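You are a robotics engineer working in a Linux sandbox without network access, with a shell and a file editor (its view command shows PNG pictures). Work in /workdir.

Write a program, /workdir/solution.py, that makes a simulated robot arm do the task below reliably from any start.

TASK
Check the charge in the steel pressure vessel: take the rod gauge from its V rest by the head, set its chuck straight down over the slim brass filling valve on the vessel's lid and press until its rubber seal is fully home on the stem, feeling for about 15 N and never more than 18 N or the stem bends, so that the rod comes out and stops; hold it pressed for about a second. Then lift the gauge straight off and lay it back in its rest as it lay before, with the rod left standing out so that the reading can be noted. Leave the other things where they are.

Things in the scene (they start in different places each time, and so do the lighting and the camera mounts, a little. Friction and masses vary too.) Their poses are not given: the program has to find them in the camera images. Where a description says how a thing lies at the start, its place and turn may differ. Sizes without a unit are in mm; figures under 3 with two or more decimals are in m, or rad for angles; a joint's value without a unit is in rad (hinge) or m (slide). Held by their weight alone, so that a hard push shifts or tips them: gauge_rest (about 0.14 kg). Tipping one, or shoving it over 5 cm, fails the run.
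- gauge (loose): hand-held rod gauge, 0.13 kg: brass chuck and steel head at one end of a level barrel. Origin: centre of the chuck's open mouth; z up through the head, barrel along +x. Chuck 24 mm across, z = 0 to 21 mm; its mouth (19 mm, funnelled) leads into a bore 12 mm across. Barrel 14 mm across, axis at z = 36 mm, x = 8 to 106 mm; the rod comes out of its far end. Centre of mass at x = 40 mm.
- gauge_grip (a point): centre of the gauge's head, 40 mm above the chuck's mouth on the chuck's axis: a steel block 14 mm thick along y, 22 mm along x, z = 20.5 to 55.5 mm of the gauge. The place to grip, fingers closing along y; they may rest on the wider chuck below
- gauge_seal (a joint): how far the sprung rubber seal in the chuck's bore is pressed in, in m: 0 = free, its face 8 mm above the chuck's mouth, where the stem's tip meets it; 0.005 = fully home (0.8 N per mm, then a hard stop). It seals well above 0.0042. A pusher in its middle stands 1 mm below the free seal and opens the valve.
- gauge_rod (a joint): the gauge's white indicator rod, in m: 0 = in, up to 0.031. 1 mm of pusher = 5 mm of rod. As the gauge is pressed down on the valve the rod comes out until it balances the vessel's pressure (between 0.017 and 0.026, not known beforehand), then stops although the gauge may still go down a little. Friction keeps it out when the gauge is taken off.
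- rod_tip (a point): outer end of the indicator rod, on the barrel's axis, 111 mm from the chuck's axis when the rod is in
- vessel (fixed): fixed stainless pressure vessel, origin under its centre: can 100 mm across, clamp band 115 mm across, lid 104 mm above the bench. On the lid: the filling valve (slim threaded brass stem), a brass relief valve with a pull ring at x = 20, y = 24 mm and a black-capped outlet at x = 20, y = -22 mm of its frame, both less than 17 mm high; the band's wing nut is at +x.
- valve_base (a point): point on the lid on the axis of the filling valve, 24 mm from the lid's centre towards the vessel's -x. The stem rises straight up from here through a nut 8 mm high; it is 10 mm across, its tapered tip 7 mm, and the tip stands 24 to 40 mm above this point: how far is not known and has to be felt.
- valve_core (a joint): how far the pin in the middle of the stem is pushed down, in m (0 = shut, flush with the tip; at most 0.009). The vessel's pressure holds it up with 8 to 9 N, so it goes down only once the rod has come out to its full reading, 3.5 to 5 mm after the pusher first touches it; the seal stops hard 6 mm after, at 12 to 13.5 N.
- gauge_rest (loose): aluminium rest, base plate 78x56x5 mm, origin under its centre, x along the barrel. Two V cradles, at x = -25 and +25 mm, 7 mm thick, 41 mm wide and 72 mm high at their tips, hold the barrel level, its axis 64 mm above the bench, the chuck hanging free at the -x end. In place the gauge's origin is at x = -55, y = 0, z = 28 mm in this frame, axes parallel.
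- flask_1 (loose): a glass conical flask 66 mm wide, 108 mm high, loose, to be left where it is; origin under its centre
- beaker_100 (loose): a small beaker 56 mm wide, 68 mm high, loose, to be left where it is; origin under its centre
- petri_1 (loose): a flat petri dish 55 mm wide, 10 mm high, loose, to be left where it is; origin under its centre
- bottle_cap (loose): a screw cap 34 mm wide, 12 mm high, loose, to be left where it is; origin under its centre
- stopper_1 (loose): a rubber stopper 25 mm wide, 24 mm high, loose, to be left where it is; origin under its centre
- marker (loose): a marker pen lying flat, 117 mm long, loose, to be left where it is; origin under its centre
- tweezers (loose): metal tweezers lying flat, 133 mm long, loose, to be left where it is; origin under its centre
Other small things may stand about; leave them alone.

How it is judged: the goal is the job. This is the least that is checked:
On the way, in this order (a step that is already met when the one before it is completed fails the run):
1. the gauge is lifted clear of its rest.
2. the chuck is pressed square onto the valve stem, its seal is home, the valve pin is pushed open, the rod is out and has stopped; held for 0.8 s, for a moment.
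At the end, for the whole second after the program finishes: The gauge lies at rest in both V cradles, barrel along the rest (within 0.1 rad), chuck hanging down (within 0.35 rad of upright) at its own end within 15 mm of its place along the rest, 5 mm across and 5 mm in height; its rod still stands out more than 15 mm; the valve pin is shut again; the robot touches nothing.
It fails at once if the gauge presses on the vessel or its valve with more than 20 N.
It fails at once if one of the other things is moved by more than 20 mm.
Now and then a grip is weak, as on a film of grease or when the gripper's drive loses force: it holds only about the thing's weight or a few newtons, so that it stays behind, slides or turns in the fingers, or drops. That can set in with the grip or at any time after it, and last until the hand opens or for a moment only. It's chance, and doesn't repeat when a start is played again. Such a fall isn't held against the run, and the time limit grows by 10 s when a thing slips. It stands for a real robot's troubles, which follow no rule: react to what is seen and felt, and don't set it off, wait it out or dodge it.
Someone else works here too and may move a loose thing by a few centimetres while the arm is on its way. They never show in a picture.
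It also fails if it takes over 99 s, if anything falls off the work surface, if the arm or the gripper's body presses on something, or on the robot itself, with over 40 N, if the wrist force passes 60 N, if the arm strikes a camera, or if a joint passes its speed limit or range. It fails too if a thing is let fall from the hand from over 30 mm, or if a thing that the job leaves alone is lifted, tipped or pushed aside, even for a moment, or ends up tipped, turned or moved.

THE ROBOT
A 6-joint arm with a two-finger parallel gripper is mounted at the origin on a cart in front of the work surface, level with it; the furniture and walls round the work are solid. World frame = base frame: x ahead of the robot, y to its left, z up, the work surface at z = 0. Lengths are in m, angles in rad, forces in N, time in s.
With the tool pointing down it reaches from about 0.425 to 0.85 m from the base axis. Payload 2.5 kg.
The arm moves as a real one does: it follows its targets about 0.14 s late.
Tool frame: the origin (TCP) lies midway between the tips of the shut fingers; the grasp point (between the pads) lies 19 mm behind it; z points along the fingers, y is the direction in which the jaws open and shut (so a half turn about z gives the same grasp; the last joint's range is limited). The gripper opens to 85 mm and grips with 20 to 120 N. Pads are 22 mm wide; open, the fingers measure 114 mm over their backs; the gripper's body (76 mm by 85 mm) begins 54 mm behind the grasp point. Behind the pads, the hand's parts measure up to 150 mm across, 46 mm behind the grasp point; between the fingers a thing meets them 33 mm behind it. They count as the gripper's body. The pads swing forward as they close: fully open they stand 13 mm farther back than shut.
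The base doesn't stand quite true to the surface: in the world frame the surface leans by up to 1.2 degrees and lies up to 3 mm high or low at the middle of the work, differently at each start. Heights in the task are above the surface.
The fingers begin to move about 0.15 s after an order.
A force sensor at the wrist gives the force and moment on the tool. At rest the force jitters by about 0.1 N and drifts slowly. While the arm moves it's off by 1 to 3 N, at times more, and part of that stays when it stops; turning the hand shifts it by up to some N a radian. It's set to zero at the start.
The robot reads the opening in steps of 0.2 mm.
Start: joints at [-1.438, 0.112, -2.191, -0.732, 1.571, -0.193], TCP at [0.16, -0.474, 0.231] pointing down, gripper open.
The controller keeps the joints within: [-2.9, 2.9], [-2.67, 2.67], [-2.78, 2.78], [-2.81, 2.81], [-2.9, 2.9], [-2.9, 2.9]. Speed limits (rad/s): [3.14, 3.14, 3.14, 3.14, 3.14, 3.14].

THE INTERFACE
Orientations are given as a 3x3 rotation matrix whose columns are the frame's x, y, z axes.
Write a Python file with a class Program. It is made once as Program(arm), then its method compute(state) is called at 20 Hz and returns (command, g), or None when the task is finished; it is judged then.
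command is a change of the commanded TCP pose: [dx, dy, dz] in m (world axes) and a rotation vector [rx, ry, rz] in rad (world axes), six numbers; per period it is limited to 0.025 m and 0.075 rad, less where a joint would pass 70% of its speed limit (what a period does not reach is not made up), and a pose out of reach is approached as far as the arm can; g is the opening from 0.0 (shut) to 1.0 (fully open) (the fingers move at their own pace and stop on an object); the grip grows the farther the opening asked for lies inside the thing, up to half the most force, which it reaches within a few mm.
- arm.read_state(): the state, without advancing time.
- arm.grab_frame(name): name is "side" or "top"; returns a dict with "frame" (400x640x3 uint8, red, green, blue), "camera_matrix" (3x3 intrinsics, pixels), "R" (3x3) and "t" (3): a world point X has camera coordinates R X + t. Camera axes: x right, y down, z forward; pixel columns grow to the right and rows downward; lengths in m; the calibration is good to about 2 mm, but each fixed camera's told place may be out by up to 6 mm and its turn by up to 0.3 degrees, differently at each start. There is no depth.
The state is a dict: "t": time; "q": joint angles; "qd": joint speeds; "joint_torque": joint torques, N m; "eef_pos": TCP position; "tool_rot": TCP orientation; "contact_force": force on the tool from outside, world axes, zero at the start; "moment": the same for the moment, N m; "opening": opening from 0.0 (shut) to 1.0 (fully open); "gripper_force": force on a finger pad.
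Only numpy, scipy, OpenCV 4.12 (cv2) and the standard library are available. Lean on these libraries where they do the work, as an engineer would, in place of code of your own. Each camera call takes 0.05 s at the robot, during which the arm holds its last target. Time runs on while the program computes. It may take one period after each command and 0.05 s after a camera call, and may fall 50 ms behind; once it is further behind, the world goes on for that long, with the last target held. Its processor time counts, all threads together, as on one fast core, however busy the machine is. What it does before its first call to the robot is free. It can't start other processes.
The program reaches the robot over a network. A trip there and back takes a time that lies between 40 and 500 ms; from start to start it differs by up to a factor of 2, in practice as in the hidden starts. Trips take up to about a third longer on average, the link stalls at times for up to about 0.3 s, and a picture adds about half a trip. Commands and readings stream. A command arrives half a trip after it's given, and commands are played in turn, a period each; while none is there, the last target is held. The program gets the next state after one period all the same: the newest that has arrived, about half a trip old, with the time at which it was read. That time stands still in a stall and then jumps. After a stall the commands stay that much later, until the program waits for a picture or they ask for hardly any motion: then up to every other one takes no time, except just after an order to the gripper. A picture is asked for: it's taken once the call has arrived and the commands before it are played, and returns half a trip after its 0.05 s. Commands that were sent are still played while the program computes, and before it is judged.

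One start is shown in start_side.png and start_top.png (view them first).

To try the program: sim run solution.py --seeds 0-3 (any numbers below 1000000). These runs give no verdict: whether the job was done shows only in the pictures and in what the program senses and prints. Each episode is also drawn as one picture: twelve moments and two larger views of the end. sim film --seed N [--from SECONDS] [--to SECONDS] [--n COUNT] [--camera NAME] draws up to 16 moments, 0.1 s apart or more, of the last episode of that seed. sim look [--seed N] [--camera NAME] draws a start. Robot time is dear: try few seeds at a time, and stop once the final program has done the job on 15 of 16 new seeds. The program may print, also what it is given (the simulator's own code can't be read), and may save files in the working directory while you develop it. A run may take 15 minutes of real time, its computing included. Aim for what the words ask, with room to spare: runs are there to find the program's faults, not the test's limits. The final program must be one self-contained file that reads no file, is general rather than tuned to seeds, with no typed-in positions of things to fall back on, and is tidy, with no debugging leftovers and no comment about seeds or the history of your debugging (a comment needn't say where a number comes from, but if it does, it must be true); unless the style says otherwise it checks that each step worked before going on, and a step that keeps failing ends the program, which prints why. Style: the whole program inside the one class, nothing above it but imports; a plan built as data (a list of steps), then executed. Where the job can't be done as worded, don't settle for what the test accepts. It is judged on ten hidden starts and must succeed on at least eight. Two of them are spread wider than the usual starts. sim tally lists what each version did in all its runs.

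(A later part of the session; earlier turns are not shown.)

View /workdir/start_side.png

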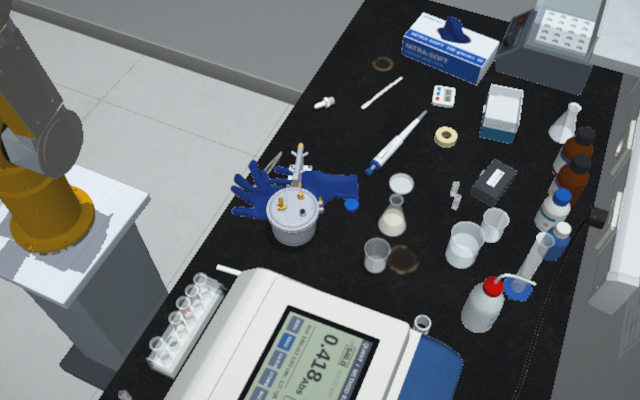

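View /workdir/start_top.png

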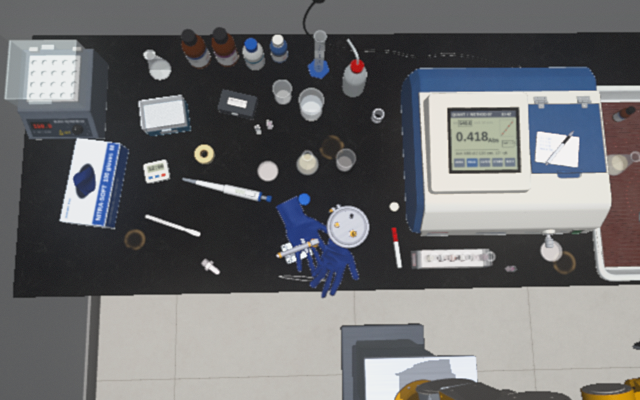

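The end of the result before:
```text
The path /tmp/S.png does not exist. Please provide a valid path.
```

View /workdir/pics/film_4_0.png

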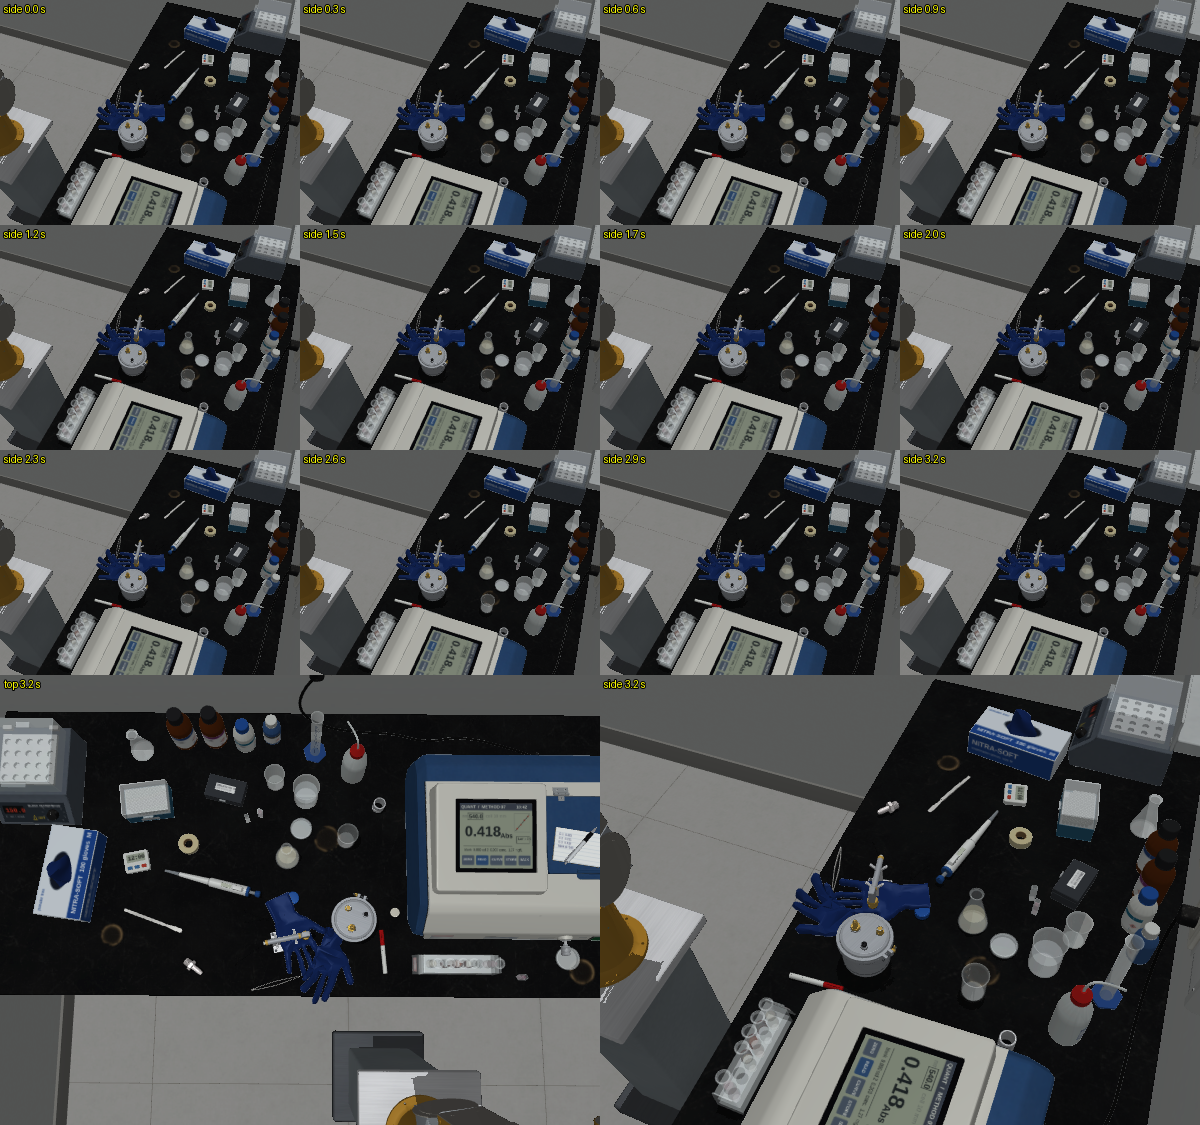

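```bash
cd /workdir; ls pics dev/data; sim look --seed 4 --camera top
```

```text
dev/data:
cap_26156daa.pkl
cap_38bc5f1d.pkl
cap_792de56d.pkl
cap_f6bdf01f.pkl
look_side_4.png
look_top_10.png
look_top_11.png
look_top_12.png
look_top_13.png
look_top_14.png
look_top_15.png
look_top_16.png
look_top_17.png
look_top_18.png
look_top_19.png
look_top_5.png
look_top_6.png
look_top_7.png
look_top_8.png
look_top_9.png

pics:
film_4_0.png
film_4_1.png
film_4_2.png
film_4_3.png
look_1.png
look_2.png
look_20.png
look_21.png
look_22.png
look_23.png
look_24.png
look_25.png
look_26.png
look_27.png
look_28.png
look_29.png
look_3.png
look_30.png
look_31.png
look_32.png
look_33.png
look_34.png
picture: /workdir/pics/look_35.png
```

```bash
cd /workdir; mkdir -p dev/looks; python3 -c "
import cv2,numpy as np,glob,re,shutil
F={int(re.findall(r'(\d+)\.png',f)[0]):f for f in glob.glob('dev/data/look*png')+glob.glob('pics/look*png')}
for s in range(4,20):
  shutil.move(F[3+2*(s-4)],f'dev/looks/top_{s}.png');shutil.move(F[4+2*(s-4)],f'dev/looks/side_{s}.png')
T=[cv2.resize(cv2.imread(f'dev/looks/top_{s}.png')[130:310,230:430],None,fx=2,fy=2,interpolation=cv2.INTER_CUBIC) for s in range(4,20)]
S=[cv2.resize(cv2.imread(f'dev/looks/side_{s}.png')[120:300,220:420],None,fx=2,fy=2,interpolation=cv2.INTER_CUBIC) for s in range(4,20)]
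for n,L in (('T',T),('S',S)):
  cv2.imwrite(f'/tmp/{n}.png',np.vstack([np.hstack(L[i*4:i*4+4]) for i in range(4)]))
"
```

View /tmp/T.png

View /tmp/S.png

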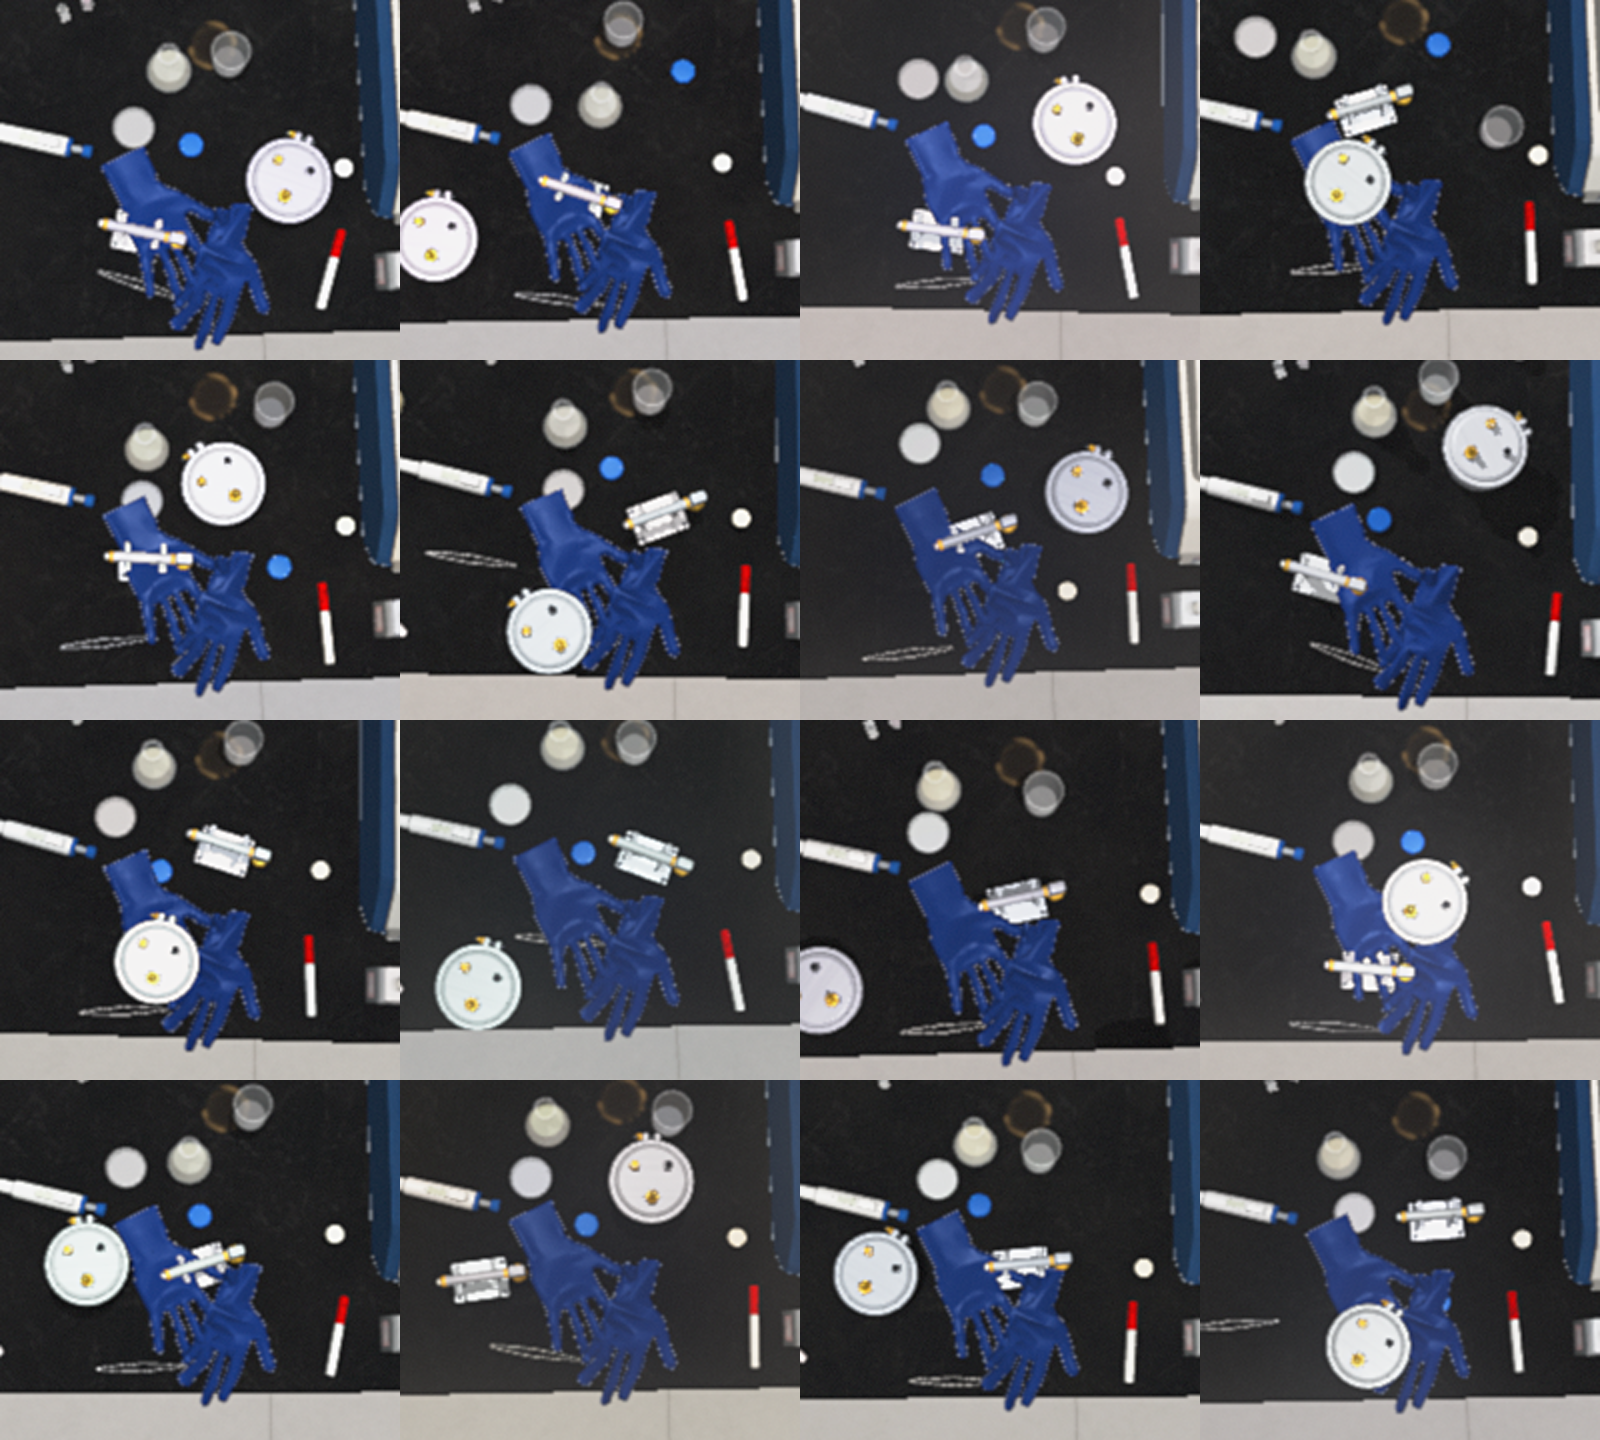

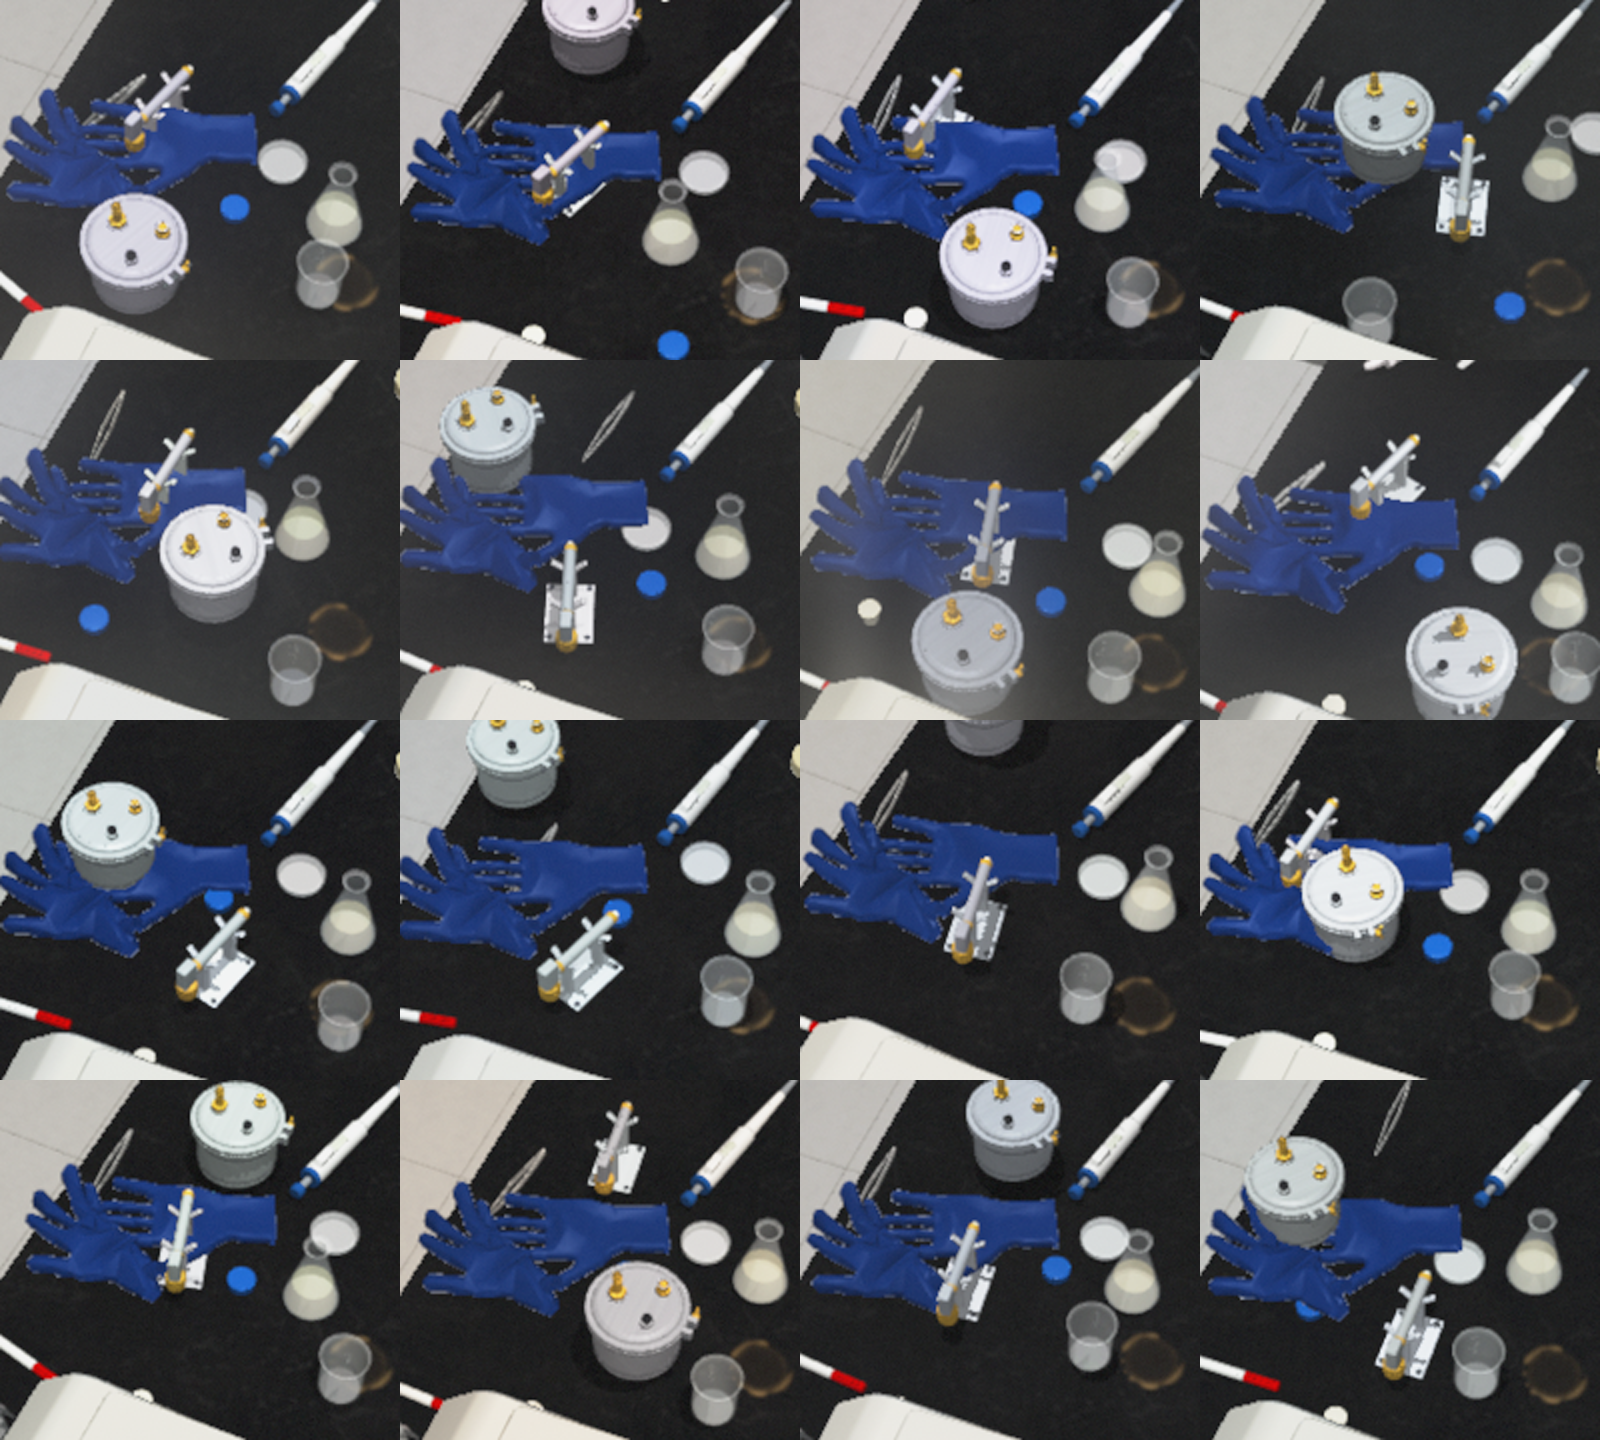

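```bash
cd /workdir; mv dev/data/cap_792de56d.pkl dev/data/c0.pkl; mv dev/data/cap_38bc5f1d.pkl dev/data/c1.pkl; mv dev/data/cap_f6bdf01f.pkl dev/data/c2.pkl; mv dev/data/cap_26156daa.pkl dev/data/c3.pkl
cat > dev/ex1.py <<'E'
import numpy as np, pickle
from scipy.spatial.transform import Rotation as Ro
class Program:
    def __init__(s, arm):
        s.arm=arm; s.gen=s.run(); s.log=[]; s.pics=[]; s.g=1.0
    def compute(s, st):
        s.st=st
        c=next(s.gen,None)
        if c is None:
            pickle.dump((s.log,s.pics),open('/workdir/dev/data/ex1.pkl','wb')); return None
        s.log.append((st,s.p.copy(),s.R.copy(),s.g))
        return c,s.g
    def down(s,yaw):
        c,n=np.cos(yaw),np.sin(yaw)
        return np.array([[c,n,0],[n,-c,0],[0,0,-1.]])
    def move(s,p,R,T):
        p0,R0=s.p.copy(),s.R.copy(); w=Ro.from_matrix(R@R0.T).as_rotvec(); n=int(T*20); last=0
        for i in range(1,n+1):
            u=i/n; u=u*u*(3-2*u); d=u-last; last=u
            s.p=p0+(np.array(p)-p0)*u; s.R=Ro.from_rotvec(w*u).as_matrix()@R0
            yield np.r_[(np.array(p)-p0)*d,w*d]
    def wait(s,T):
        for _ in range(int(T*20)): yield np.zeros(6)
    def shot(s,n):
        f={c:s.arm.grab_frame(c) for c in ('top','side')}
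        s.pics.append((n,f,s.arm.read_state()))
    def run(s):
        s.p=s.st['eef_pos'].copy(); s.R=s.st['tool_rot'].copy()
        yield from s.wait(.5)
        s.shot('start')
        yield from s.move([.3,-.38,.42],s.R,1.2)
        yield from s.move([.48,-.1,.42],s.down(-np.pi/2),1.3)
        yield from s.move([.5,.25,.35],s.down(-np.pi/2),1.5)
        yield from s.move([.5,.3,.2],s.down(-np.pi/2),1.)
        yield from s.wait(1); s.shot('a')
        s.g=0
        yield from s.wait(1.2); s.shot('b')
        yield from s.move([.5,.3,.2],s.down(0),1.8)
        yield from s.wait(1); s.shot('c')
        s.g=1
        yield from s.move([.6,.15,.2],s.down(0),1.)
        yield from s.wait(1); s.shot('d')
        yield from s.move([.6,.15,.21],s.down(0),.05)
        yield from s.wait(1)
        yield from s.move([.6,.15,.2],s.down(0),2)
        yield from s.wait(1)
E
sim run dev/ex1.py --seeds 0; python3 -c "
import pickle,cv2,numpy as np
log,pics=pickle.load(open('dev/data/ex1.pkl','rb'))
np.set_printoptions(precision=4,suppress=True,linewidth=200)
for i,(st,p,R,g) in enumerate(log):
  if i%3==0 or i>len(log)-85 and i<len(log)-60: print(i,round(st['t'],2),p,(st['eef_pos']-p)*1000,st['tool_rot'][:2,2],st['contact_force'].round(2),st['moment'].round(3),round(st['opening'],3),st['q'][5].round(2))
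cv2.imwrite('/tmp/z.png',np.vstack([np.hstack([f[c]['frame'][:,:,::-1] for c in f]) for n,f,st in pics[1:]]))
"
```

View /tmp/z.png

```text
seed 0: ran (22.21 s)
  peaks (forces smoothed over 0.04 s; joint_speed as a share of its limit): {'wrist_N': 1.72, 'joint_speed': 0.41}
seed 0 drawn, picture: /workdir/pics/film_5_0.png
1 run
0 0.0 [ 0.1599 -0.4726  0.2302] [0. 0. 0.] [-0.0006  0.0046] [0. 0. 0.] [-0.    -0.001  0.   ] 0.999 -0.19
3 0.03 [ 0.1599 -0.4726  0.2302] [ 0.0118  0.0151 -0.0201] [-0.0006  0.0047] [ 0.07 -0.04  0.05] [-0.002  0.     0.012] 0.999 -0.19
6 0.17 [ 0.1599 -0.4726  0.2302] [ 0.0213 -0.005   0.0112] [-0.0006  0.0046] [0.02 0.06 0.03] [-0.007 -0.012  0.006] 0.999 -0.19
9 0.33 [ 0.1599 -0.4726  0.2302] [ 0.0181 -0.0036  0.0053] [-0.0006  0.0046] [-0.04  0.04 -0.04] [ 0.006 -0.006 -0.007] 0.999 -0.19
12 1.31 [ 0.1659 -0.4686  0.2384] [-6.0115 -3.9945 -8.131 ] [-0.0006  0.0046] [-0.01 -0.01  0.06] [-0.003  0.001 -0.004] 0.999 -0.19
15 1.46 [ 0.1818 -0.4581  0.2599] [-21.8658 -14.4793 -29.6228] [-0.0006  0.0045] [-0.02 -0.07 -0.13] [0.003 0.001 0.007] 0.999 -0.19
18 1.61 [ 0.2042 -0.4433  0.2903] [-43.7585 -29.0116 -58.6834] [-0.0007  0.0038] [-0.58  0.37 -0.28] [-0.036  0.049  0.001] 0.999 -0.19
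21 1.76 [ 0.23   -0.4263  0.3251] [-61.0644 -40.8046 -81.9683] [-0.0006  0.0028] [-0.72  0.22 -1.26] [-0.028  0.024  0.01 ] 0.999 -0.17
24 1.91 [ 0.2557 -0.4093  0.36  ] [-70.1211 -46.9422 -94.3241] [-0.0006  0.0026] [ 0.12 -0.66 -0.35] [-0.008  0.03  -0.004] 0.999 -0.13
27 2.06 [ 0.2781 -0.3945  0.3903] [-69.4859 -46.9951 -93.2157] [-0.0003  0.0009] [ 0.05 -0.   -0.14] [-0.009  0.029 -0.004] 0.999 -0.08
30 2.21 [ 0.294  -0.384   0.4118] [-60.0547 -41.1723 -79.8109] [ 0.0005 -0.0016] [-1.91 -0.31  0.51] [0.011 0.013 0.003] 0.999 -0.02
33 2.36 [ 0.3  -0.38  0.42] [-41.7884 -28.707  -55.2462] [ 0.0004 -0.0009] [-0.67  0.44 -0.35] [0.01  0.001 0.003] 0.999 0.04
36 2.5 [ 0.3066 -0.3697  0.42  ] [-27.9068 -25.4728 -26.987 ] [ 0.0011 -0.0022] [-0.37  0.18 -0.22] [ 0.029 -0.014 -0.008] 0.999 0.09
39 2.66 [ 0.3243 -0.3421  0.42  ] [-29.9008 -42.3927  -5.4801] [ 0.0015 -0.0027] [0.5  0.43 0.43] [ 0.035 -0.024  0.005] 0.999 0.13
42 2.81 [ 0.3498 -0.3026  0.42  ] [-49.6881 -77.5508   0.8403] [ 0.0007 -0.0015] [-0.14 -0.64  0.23] [-0.05   0.016 -0.003] 0.999 0.15
45 2.96 [ 0.3796 -0.2561  0.42  ] [ -70.6842 -111.1518    1.0672] [-0.0001 -0.0003] [-0.85 -0.75  0.82] [-0.046  0.043  0.   ] 0.999 0.19
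48 3.11 [ 0.4106 -0.2079  0.42  ] [ -83.0161 -130.6604    1.2708] [ 0.0002 -0.0006] [ 0.8   0.7  -0.28] [-0.046  0.044 -0.   ] 0.999 0.29
51 3.25 [ 0.4394 -0.1632  0.42  ] [ -87.2605 -137.7609    1.6642] [ 0.0011 -0.0016] [-0.05 -0.88  0.51] [-0.022  0.012 -0.009] 0.999 0.43
54 3.41 [ 0.4626 -0.1271  0.42  ] [ -78.9442 -125.0971    1.9464] [ 0.0015 -0.0027] [-1.2  -0.77  0.8 ] [0.009 0.01  0.001] 0.999 0.61
57 3.56 [ 0.477  -0.1047  0.42  ] [-63.7995 -99.0015   1.3449] [-0.0001 -0.0017] [ 1.34 -2.06 -0.9 ] [ 0.015 -0.016 -0.009] 0.999 0.78
60 3.7 [ 0.4801 -0.0989  0.4198] [-40.6971 -63.4109   1.3601] [-0.0012 -0.0018] [ 0.4  -0.56  0.65] [ 0.035 -0.026 -0.004] 0.999 0.94
63 3.86 [ 0.481  -0.083   0.4166] [-18.2803 -42.4489   4.196 ] [-0.0022 -0.0018] [ 1.14  0.76 -0.34] [ 0.048 -0.037 -0.004] 0.999 1.08
66 4.01 [ 0.4828 -0.0517  0.4103] [ -7.2942 -53.3364  10.0731] [-0.0031 -0.0018] [ 0.73  1.54 -0.2 ] [ 0.079 -0.053 -0.   ] 0.999 1.15
69 4.14 [ 0.4852 -0.0093  0.4019] [ -6.2059 -89.6604  18.5531] [-0.0021 -0.0038] [ 0.23 -1.66 -0.74] [-0.029 -0.009  0.003] 0.999 1.17
72 4.31 [0.488  0.0402 0.392 ] [  -6.6861 -120.5061   24.3779] [-0.0023 -0.004 ] [ 0.35 -0.75 -0.61] [-0.057 -0.004  0.003] 0.999 1.21
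75 4.46 [0.491  0.0925 0.3815] [  -7.596  -140.3133   28.4903] [-0.002  -0.0041] [ 1.31  0.18 -0.94] [-0.033 -0.021  0.001] 0.999 1.28
78 4.61 [0.4939 0.1433 0.3713] [  -8.1259 -148.0445   31.0708] [-0.0001 -0.0045] [0.86 0.09 0.29] [-0.014  0.015  0.008] 0.999 1.37
81 4.76 [0.4965 0.1886 0.3623] [  -7.7896 -143.7871   30.6511] [ 0.0007 -0.0045] [-0.33 -1.37  0.68] [-0.005 -0.005  0.007] 0.999 1.47
84 4.91 [0.4985 0.2241 0.3552] [  -6.8569 -127.3839   27.2099] [ 0.0004 -0.0043] [ 1.76 -0.57  0.9 ] [-0.    -0.026 -0.007] 0.999 1.58
87 5.05 [0.4997 0.2455 0.3509] [  -6.223  -101.4967   20.409 ] [-0.0032 -0.0046] [ 0.23 -0.53 -0.84] [ 0.022 -0.012  0.002] 0.999 1.67
90 5.21 [0.5    0.2504 0.3489] [ -3.8961 -59.6126  12.8581] [-0.0036 -0.005 ] [ 0.75 -1.24 -0.9 ] [ 0.04  -0.003 -0.008] 0.999 1.76
93 5.36 [0.5    0.2552 0.3344] [ -2.2306 -30.5665  20.1278] [-0.0044 -0.0054] [0.31 0.78 0.17] [ 0.058 -0.019 -0.   ] 0.999 1.82
96 5.51 [0.5    0.2641 0.3077] [ -1.0057 -20.0815  42.9276] [-0.0041 -0.0054] [0.   0.1  0.06] [ 0.069 -0.013  0.004] 0.999 1.85
99 5.66 [0.5   0.275 0.275] [  0.9699 -25.52    74.5568] [ 0.0028 -0.0037] [0.68 0.03 1.21] [-0.003 -0.022  0.01 ] 0.999 1.86
102 5.8 [0.5    0.2859 0.2423] [  1.2315 -31.3519  92.572 ] [ 0.0031 -0.0036] [ 0.92 -0.61  0.85] [-0.011  0.009  0.006] 0.999 1.87
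105 5.96 [0.5    0.2948 0.2156] [  1.3269 -30.7811  90.5842] [ 0.0021 -0.0039] [1.35 0.01 1.13] [-0.014 -0.005 -0.008] 0.999 1.89
108 6.11 [0.5    0.2996 0.2011] [  1.248  -24.8384  72.0906] [ 0.0007 -0.0043] [0.58 0.28 0.4 ] [ 0.007 -0.006  0.004] 0.999 1.91
111 6.26 [0.5 0.3 0.2] [  1.0219 -14.6468  40.7161] [-0.0009 -0.0049] [-1.16 -0.99  0.31] [ 0.014 -0.012  0.001] 0.999 1.92
114 6.41 [0.5 0.3 0.2] [ 0.6206 -6.3864 14.8973] [-0.0025 -0.0055] [ 0.    0.11 -0.72] [ 0.017 -0.001  0.   ] 0.999 1.94
117 6.56 [0.5 0.3 0.2] [ 0.1635 -2.3486  1.901 ] [-0.0037 -0.006 ] [-0.65 -0.63 -1.03] [ 0.025 -0.    -0.002] 0.999 1.94
120 6.71 [0.5 0.3 0.2] [ 1.0101 -1.2097  2.2039] [ 0.0011 -0.0042] [0.58 0.18 0.39] [ 0.008 -0.013  0.008] 0.999 1.95
123 6.86 [0.5 0.3 0.2] [ 0.5853 -1.205   1.7982] [ 0.0005 -0.0045] [ 0.12  0.06 -0.05] [ 0.01  -0.001  0.005] 0.999 1.95
126 7.0 [0.5 0.3 0.2] [ 0.4519 -1.1849  1.669 ] [ 0.0003 -0.0045] [ 0.12  0.21 -0.03] [0.015 0.002 0.004] 0.999 1.95
129 7.16 [0.5 0.3 0.2] [ 0.2795 -1.0857  1.3755] [-0.0003 -0.0044] [0.28 0.36 0.31] [ 0.009 -0.     0.002] 0.999 1.95
132 8.16 [0.5 0.3 0.2] [ 0.132  -1.0675  1.073 ] [-0.0009 -0.0045] [ 0.44  0.09 -0.08] [ 0.006 -0.01  -0.009] 0.999 1.95
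135 8.29 [0.5 0.3 0.2] [ 0.1189 -1.0534  1.0398] [-0.001  -0.0044] [ 0.46  0.14 -0.15] [ 0.008 -0.004 -0.012] 0.999 1.95
138 8.46 [0.5 0.3 0.2] [ 0.1363 -1.0699  1.0767] [-0.0009 -0.0044] [ 0.47  0.16 -0.07] [ 0.005 -0.02   0.005] 0.995 1.95
141 8.61 [0.5 0.3 0.2] [ 0.1308 -1.0566  1.0648] [-0.0009 -0.0044] [ 0.41 -0.05 -0.17] [ 0.009 -0.01   0.001] 0.763 1.95
144 8.73 [0.5 0.3 0.2] [ 0.1165 -1.0604  1.044 ] [-0.001  -0.0045] [ 0.51  0.06 -0.06] [ 0.005 -0.02   0.001] 0.545 1.95
147 8.91 [0.5 0.3 0.2] [ 0.1219 -1.0658  1.036 ] [-0.001  -0.0045] [ 0.4  -0.01 -0.03] [ 0.009 -0.013  0.007] 0.22 1.95
150 9.06 [0.5 0.3 0.2] [ 0.1275 -1.0576  1.0708] [-0.0009 -0.0044] [ 0.34  0.04 -0.08] [ 0.004 -0.014 -0.002] 0.002 1.95
153 9.21 [0.5 0.3 0.2] [ 0.1206 -1.0594  1.047 ] [-0.001  -0.0044] [ 0.26 -0.1  -0.09] [ 0.007 -0.015 -0.004] 0.0 1.95
156 10.18 [0.5 0.3 0.2] [ 0.113  -1.045   1.0579] [-0.0009 -0.0044] [ 0.42 -0.09  0.06] [ 0.013 -0.017 -0.005] 0.0 1.95
159 10.33 [0.5 0.3 0.2] [ 0.1092 -1.0396  1.0496] [-0.0009 -0.0044] [ 0.4  -0.04 -0.01] [ 0.007 -0.018 -0.005] 0.0 1.95
162 10.47 [0.5 0.3 0.2] [ 0.1269 -1.0668  1.0534] [-0.0009 -0.0044] [0.6  0.02 0.14] [ 0.008 -0.021 -0.012] 0.0 1.94
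165 10.63 [0.5 0.3 0.2] [ 0.1441 -1.0623  1.0858] [-0.0007 -0.0044] [ 0.87 -0.89  0.13] [-0.004  0.    -0.002] 0.0 1.89
168 10.78 [0.5 0.3 0.2] [ 0.118  -1.0588  1.0422] [-0.0004 -0.0043] [-0.69 -0.67  0.13] [ 0.013 -0.01   0.003] 0.0 1.81
171 10.93 [0.5 0.3 0.2] [ 0.1581 -1.048   1.0895] [ 0.0002 -0.004 ] [ 0.29 -0.78 -0.45] [ 0.001  0.015 -0.008] 0.0 1.68
174 11.08 [0.5 0.3 0.2] [ 0.0645 -0.9207  1.0596] [ 0.0008 -0.0038] [-0.16 -0.54 -0.86] [-0.002  0.01   0.007] 0.0 1.52
177 11.22 [0.5 0.3 0.2] [ 0.0537 -0.9197  1.0319] [ 0.0014 -0.0035] [-1.28  0.8  -1.16] [ 0.007  0.019 -0.001] 0.0 1.36
180 11.38 [0.5 0.3 0.2] [ 0.0631 -0.9027  1.0451] [ 0.0023 -0.0032] [-0.54 -0.65  0.07] [ 0.012  0.019 -0.005] 0.0 1.15
183 11.53 [0.5 0.3 0.2] [ 0.0508 -0.904   1.0109] [ 0.0031 -0.0029] [-0.93 -0.63 -0.51] [-0.004  0.018  0.007] 0.0 0.95
186 11.68 [0.5 0.3 0.2] [ 0.0229 -0.9302  0.9654] [ 0.0037 -0.0026] [-0.97 -1.26  1.06] [-0.008  0.028  0.008] 0.0 0.77
189 11.83 [0.5 0.3 0.2] [-0.0564 -0.8055  0.9318] [ 0.004 -0.002] [-1.63 -0.82 -0.11] [-0.009  0.028  0.007] 0.0 0.61
192 11.98 [0.5 0.3 0.2] [-0.0833 -0.739   0.9465] [ 0.0043 -0.0015] [-0.83 -0.65  0.13] [-0.017  0.037  0.003] 0.0 0.49
195 12.12 [0.5 0.3 0.2] [-0.1255 -0.6984  0.9113] [ 0.0043 -0.0012] [-0.78 -0.74 -0.02] [-0.005  0.051  0.006] 0.0 0.41
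198 12.28 [0.5 0.3 0.2] [-0.1558 -0.6702  0.8985] [ 0.0043 -0.001 ] [-1.37 -0.28 -0.09] [-0.01   0.056  0.012] 0.0 0.38
201 12.43 [0.5 0.3 0.2] [-0.1569 -0.6553  0.9064] [ 0.0043 -0.001 ] [-1.46 -0.27  0.12] [-0.007  0.046  0.016] 0.0 0.38
204 12.57 [0.5 0.3 0.2] [-0.1517 -0.6909  0.8801] [ 0.0042 -0.001 ] [-1.32 -0.17  0.12] [-0.009  0.056  0.013] 0.0 0.38
207 12.73 [0.5 0.3 0.2] [ 0.0157 -0.9564  0.8869] [ 0.0043 -0.001 ] [-1.39 -0.38  0.08] [-0.015  0.04   0.017] 0.0 0.37
210 12.87 [0.5007 0.2989 0.2   ] [-0.6512  0.031   0.8784] [ 0.0043 -0.001 ] [-1.24 -0.34  0.09] [-0.003  0.054  0.008] 0.0 0.37
213 13.86 [0.5104 0.2844 0.2   ] [-10.2939  14.498    0.8851] [ 0.0043 -0.001 ] [-1.28 -0.42  0.05] [-0.009  0.041 -0.001] 0.0 0.37
216 14.01 [0.5282 0.2577 0.2   ] [-28.0667  41.1434   0.8716] [ 0.0042 -0.001 ] [-1.27 -0.33  0.11] [-0.005  0.04   0.004] 0.0 0.37
219 14.15 [0.55  0.225 0.2  ] [-48.414   71.4233   0.9328] [ 0.0042 -0.0007] [-1.91  1.35 -0.04] [0.05  0.082 0.014] 0.042 0.37
222 14.3 [0.5718 0.1923 0.2   ] [-59.6972  88.8128   1.9426] [ 0.0067 -0.0001] [-1.7   0.9   0.46] [0.037 0.082 0.018] 0.301 0.34
225 14.45 [0.5896 0.1656 0.2   ] [-59.1031  88.484    2.1114] [ 0.0075 -0.0003] [-1.62  0.45 -0.79] [0.023 0.077 0.016] 0.563 0.28
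228 14.61 [0.5993 0.1511 0.2   ] [-45.8672  68.6047   2.0652] [ 0.0075 -0.0005] [-1.14 -1.04  0.62] [-0.01   0.052  0.005] 0.832 0.22
231 14.75 [0.6  0.15 0.2 ] [-26.4716  39.1388   1.9191] [ 0.0073 -0.0009] [-1.2  -1.06  0.29] [-0.035  0.027  0.01 ] 0.999 0.16
234 14.91 [0.6  0.15 0.2 ] [-8.7976 11.9659  1.6082] [ 0.0066 -0.0012] [-1.89 -2.07 -0.87] [-0.063  0.018  0.016] 0.999 0.11
237 15.04 [0.6  0.15 0.2 ] [-1.322   0.5617  1.1676] [ 0.0054 -0.0012] [-1.4  -1.35 -0.04] [-0.066  0.015  0.022] 0.999 0.09
240 15.21 [0.6  0.15 0.2 ] [-0.2025 -0.5265  1.1242] [ 0.0048 -0.0007] [-1.55 -0.44  0.13] [-0.009  0.052  0.014] 0.999 0.09
243 15.36 [0.6  0.15 0.2 ] [-0.0859 -0.5043  1.1871] [ 0.0048 -0.0007] [-1.39 -0.51  0.04] [-0.009  0.054  0.021] 0.999 0.09
246 15.51 [0.6  0.15 0.2 ] [-0.0217 -0.5629  1.1421] [ 0.0047 -0.0007] [-1.51 -0.49  0.04] [-0.007  0.056  0.008] 0.999 0.09
247 15.56 [0.6  0.15 0.2 ] [ 0.0208 -0.7307  1.1138] [ 0.0047 -0.0007] [-1.43 -0.81  0.02] [-0.015  0.047  0.012] 0.999 0.09
248 15.61 [0.6  0.15 0.2 ] [ 0.0581 -0.8159  1.1022] [ 0.0046 -0.0007] [-1.32 -0.61 -0.02] [-0.011  0.046  0.013] 0.999 0.09
249 15.66 [0.6  0.15 0.2 ] [ 0.0657 -0.8599  1.0887] [ 0.0046 -0.0007] [-1.09 -0.58 -0.18] [-0.003  0.053  0.012] 0.999 0.09
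250 15.71 [0.6  0.15 0.21] [ 0.0946 -0.9215 -8.9097] [ 0.0046 -0.0007] [-1.13 -0.41  0.11] [-0.015  0.049  0.011] 0.999 0.09
251 16.64 [0.6  0.15 0.21] [ 0.1297 -1.0484 -8.9469] [ 0.0045 -0.0007] [-1.29 -0.35  0.01] [-0.01   0.04   0.016] 0.999 0.09
252 16.7 [0.6  0.15 0.21] [ 0.1279 -1.0531 -8.9455] [ 0.0045 -0.0007] [-1.26 -0.4  -0.04] [-0.014  0.04   0.007] 0.999 0.09
253 16.75 [0.6  0.15 0.21] [ 0.1161 -1.0484 -8.953 ] [ 0.0045 -0.0007] [-1.34 -0.31 -0.02] [-0.01   0.051  0.002] 0.999 0.09
254 16.8 [0.6  0.15 0.21] [ 0.124  -1.0414 -8.9438] [ 0.0045 -0.0007] [-1.23 -0.38  0.08] [-0.013  0.053  0.005] 0.999 0.09
255 16.82 [0.6  0.15 0.21] [ 0.1404 -1.0599 -8.9267] [ 0.0046 -0.0007] [-1.25 -0.42  0.  ] [-0.013  0.056  0.021] 0.999 0.09
256 16.89 [0.6  0.15 0.21] [ 0.0762 -1.0461 -8.9657] [ 0.0041 -0.0008] [-0.84 -0.54  0.36] [-0.005  0.03   0.007] 0.999 0.09
257 16.95 [0.6  0.15 0.21] [-1.2971 -1.2676 -8.7678] [-0.0025 -0.0014] [-1.52 -1.13 -2.48] [-0.044  0.082  0.017] 0.999 0.09
258 17.0 [0.6  0.15 0.21] [-0.8787 -1.1277 -4.681 ] [-0.0008 -0.0012] [-1.66 -0.76 -0.48] [-0.02   0.068  0.014] 0.999 0.09
259 17.02 [0.6  0.15 0.21] [ 0.0501 -0.9163 -2.0512] [ 0.0029 -0.0008] [-1.41  0.02  2.03] [0.001 0.042 0.01 ] 0.999 0.09
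260 17.09 [0.6  0.15 0.21] [ 1.3751 -0.9939  1.6719] [ 0.0082 -0.0005] [-0.72 -0.65  1.64] [-0.022  0.02   0.005] 0.999 0.09
261 17.15 [0.6  0.15 0.21] [ 0.5787 -1.0023  1.1592] [ 0.0056 -0.0007] [-1.67 -0.12  0.34] [-0.015  0.064  0.019] 0.999 0.09
262 17.19 [0.6  0.15 0.21] [ 0.2166 -0.9541  0.7128] [ 0.0041 -0.0007] [-1.31 -0.34 -0.58] [0.013 0.062 0.005] 0.999 0.09
263 17.25 [0.6  0.15 0.21] [ 0.3762 -1.1169  0.9607] [ 0.0046 -0.0008] [-1.38 -0.76  0.13] [-0.032  0.039  0.018] 0.999 0.09
264 17.3 [0.6  0.15 0.21] [ 0.3847 -0.9863  1.0411] [ 0.0047 -0.0007] [-1.42 -0.41  0.08] [-0.006  0.041  0.009] 0.999 0.09
265 17.34 [0.6  0.15 0.21] [ 0.2362 -1.0051  0.783 ] [ 0.0041 -0.0007] [-1.29 -0.55 -0.49] [-0.006  0.044  0.022] 0.999 0.09
266 17.4 [0.6  0.15 0.21] [ 0.3017 -1.1061  0.8573] [ 0.0043 -0.0008] [-1.4  -0.78 -0.25] [-0.028  0.048  0.011] 0.999 0.09
267 17.45 [0.6  0.15 0.21] [ 0.3757 -0.9964  1.09  ] [ 0.0048 -0.0007] [-1.33 -0.63 -0.09] [-0.02   0.047  0.004] 0.999 0.09
268 17.5 [0.6  0.15 0.21] [ 0.3421 -1.0421  1.1136] [ 0.0047 -0.0007] [-1.41 -0.7  -0.22] [-0.029  0.051  0.01 ] 0.999 0.09
269 17.55 [0.6  0.15 0.21] [ 0.382  -1.0626  1.2124] [ 0.0049 -0.0007] [-1.26 -0.7  -0.41] [-0.032  0.046  0.014] 0.999 0.09
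270 17.6 [0.6  0.15 0.21] [ 0.3655 -1.0138  1.2504] [ 0.005  -0.0007] [-1.39 -0.66 -0.47] [-0.018  0.047  0.007] 0.999 0.09
273 17.74 [0.6    0.15   0.2098] [ 0.365  -1.0065  1.4518] [ 0.005  -0.0007] [-1.55 -0.67 -0.27] [-0.019  0.05   0.006] 0.999 0.09
276 17.89 [0.6    0.15   0.2094] [ 0.1642 -1.0353  1.7132] [ 0.0046 -0.0007] [-1.4  -0.34 -0.29] [-0.018  0.054  0.012] 0.999 0.09
279 18.03 [0.6    0.15   0.2087] [ 0.1549 -1.0521  2.3701] [ 0.0046 -0.0007] [-1.35 -0.52 -0.16] [-0.007  0.039  0.011] 0.999 0.09
282 18.2 [0.6    0.15   0.2078] [ 0.0186 -1.1226  3.0807] [ 0.0042 -0.001 ] [-1.34 -0.62 -0.38] [-0.012  0.051  0.022] 0.999 0.09
285 18.32 [0.6    0.15   0.2068] [-0.2013 -1.113   3.8581] [ 0.0038 -0.001 ] [-1.14 -0.59 -0.02] [-0.033  0.046  0.009] 0.999 0.09
288 18.5 [0.6    0.15   0.2057] [ 0.2171 -1.0843  4.8558] [ 0.0057 -0.0009] [-1.32 -0.71  0.11] [-0.01   0.04   0.008] 0.999 0.09
291 18.63 [0.6    0.15   0.2046] [ 0.0429 -1.0997  4.5399] [ 0.0047 -0.0009] [-1.37 -0.23 -0.25] [-0.002  0.047  0.001] 0.999 0.09
294 18.8 [0.6    0.15   0.2035] [ 0.1211 -1.1161  4.2982] [ 0.0046 -0.001 ] [-1.33 -0.1   0.06] [-0.014  0.046  0.006] 0.999 0.09
297 18.95 [0.6    0.15   0.2025] [ 0.1357 -1.1152  4.1923] [ 0.0046 -0.001 ] [-1.04 -0.38 -0.13] [-0.026  0.033  0.012] 0.999 0.09
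300 19.1 [0.6    0.15   0.2016] [ 0.1235 -1.1192  3.92  ] [ 0.0045 -0.001 ] [-1.14 -0.61  0.15] [-0.009  0.053  0.003] 0.999 0.09
303 19.25 [0.6    0.15   0.2008] [ 0.1413 -1.1129  3.5765] [ 0.0045 -0.001 ] [-1.53 -0.33  0.15] [-0.01   0.043  0.009] 0.999 0.09
306 19.4 [0.6    0.15   0.2003] [ 0.1337 -1.1263  3.0862] [ 0.0045 -0.001 ] [-1.41 -0.66 -0.35] [-0.011  0.059  0.01 ] 0.999 0.09
309 19.55 [0.6  0.15 0.2 ] [ 0.1278 -1.1053  2.4593] [ 0.0045 -0.001 ] [-1.13 -0.42 -0.1 ] [-0.007  0.037  0.006] 0.999 0.09
312 19.7 [0.6  0.15 0.2 ] [ 0.1388 -1.0845  1.7827] [ 0.0046 -0.001 ] [-1.12 -0.38  0.06] [-0.005  0.029  0.011] 0.999 0.09
315 19.83 [0.6  0.15 0.2 ] [ 0.1448 -1.1066  1.3442] [ 0.0046 -0.001 ] [-1.28 -0.41  0.09] [-0.006  0.049  0.012] 0.999 0.09
318 20.0 [0.6  0.15 0.2 ] [ 0.1459 -1.113   1.0969] [ 0.0046 -0.001 ] [-1.18 -0.32  0.24] [-0.012  0.05   0.023] 0.999 0.09
321 20.12 [0.6  0.15 0.2 ] [ 0.1402 -1.0852  1.096 ] [ 0.0046 -0.001 ] [-1.24 -0.34  0.28] [0.003 0.045 0.024] 0.999 0.09
324 20.3 [0.6  0.15 0.2 ] [ 0.1329 -1.111   1.0743] [ 0.0046 -0.001 ] [-1.2  -0.33  0.32] [-0.005  0.035  0.015] 0.999 0.09
327 20.44 [0.6  0.15 0.2 ] [ 0.1511 -1.1153  1.1022] [ 0.0046 -0.001 ] [-1.11 -0.25  0.25] [-0.011  0.05   0.006] 0.999 0.09
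330 20.6 [0.6  0.15 0.2 ] [ 0.1344 -1.114   1.0816] [ 0.0046 -0.001 ] [-1.12 -0.35  0.27] [0.002 0.037 0.01 ] 0.999 0.09
```

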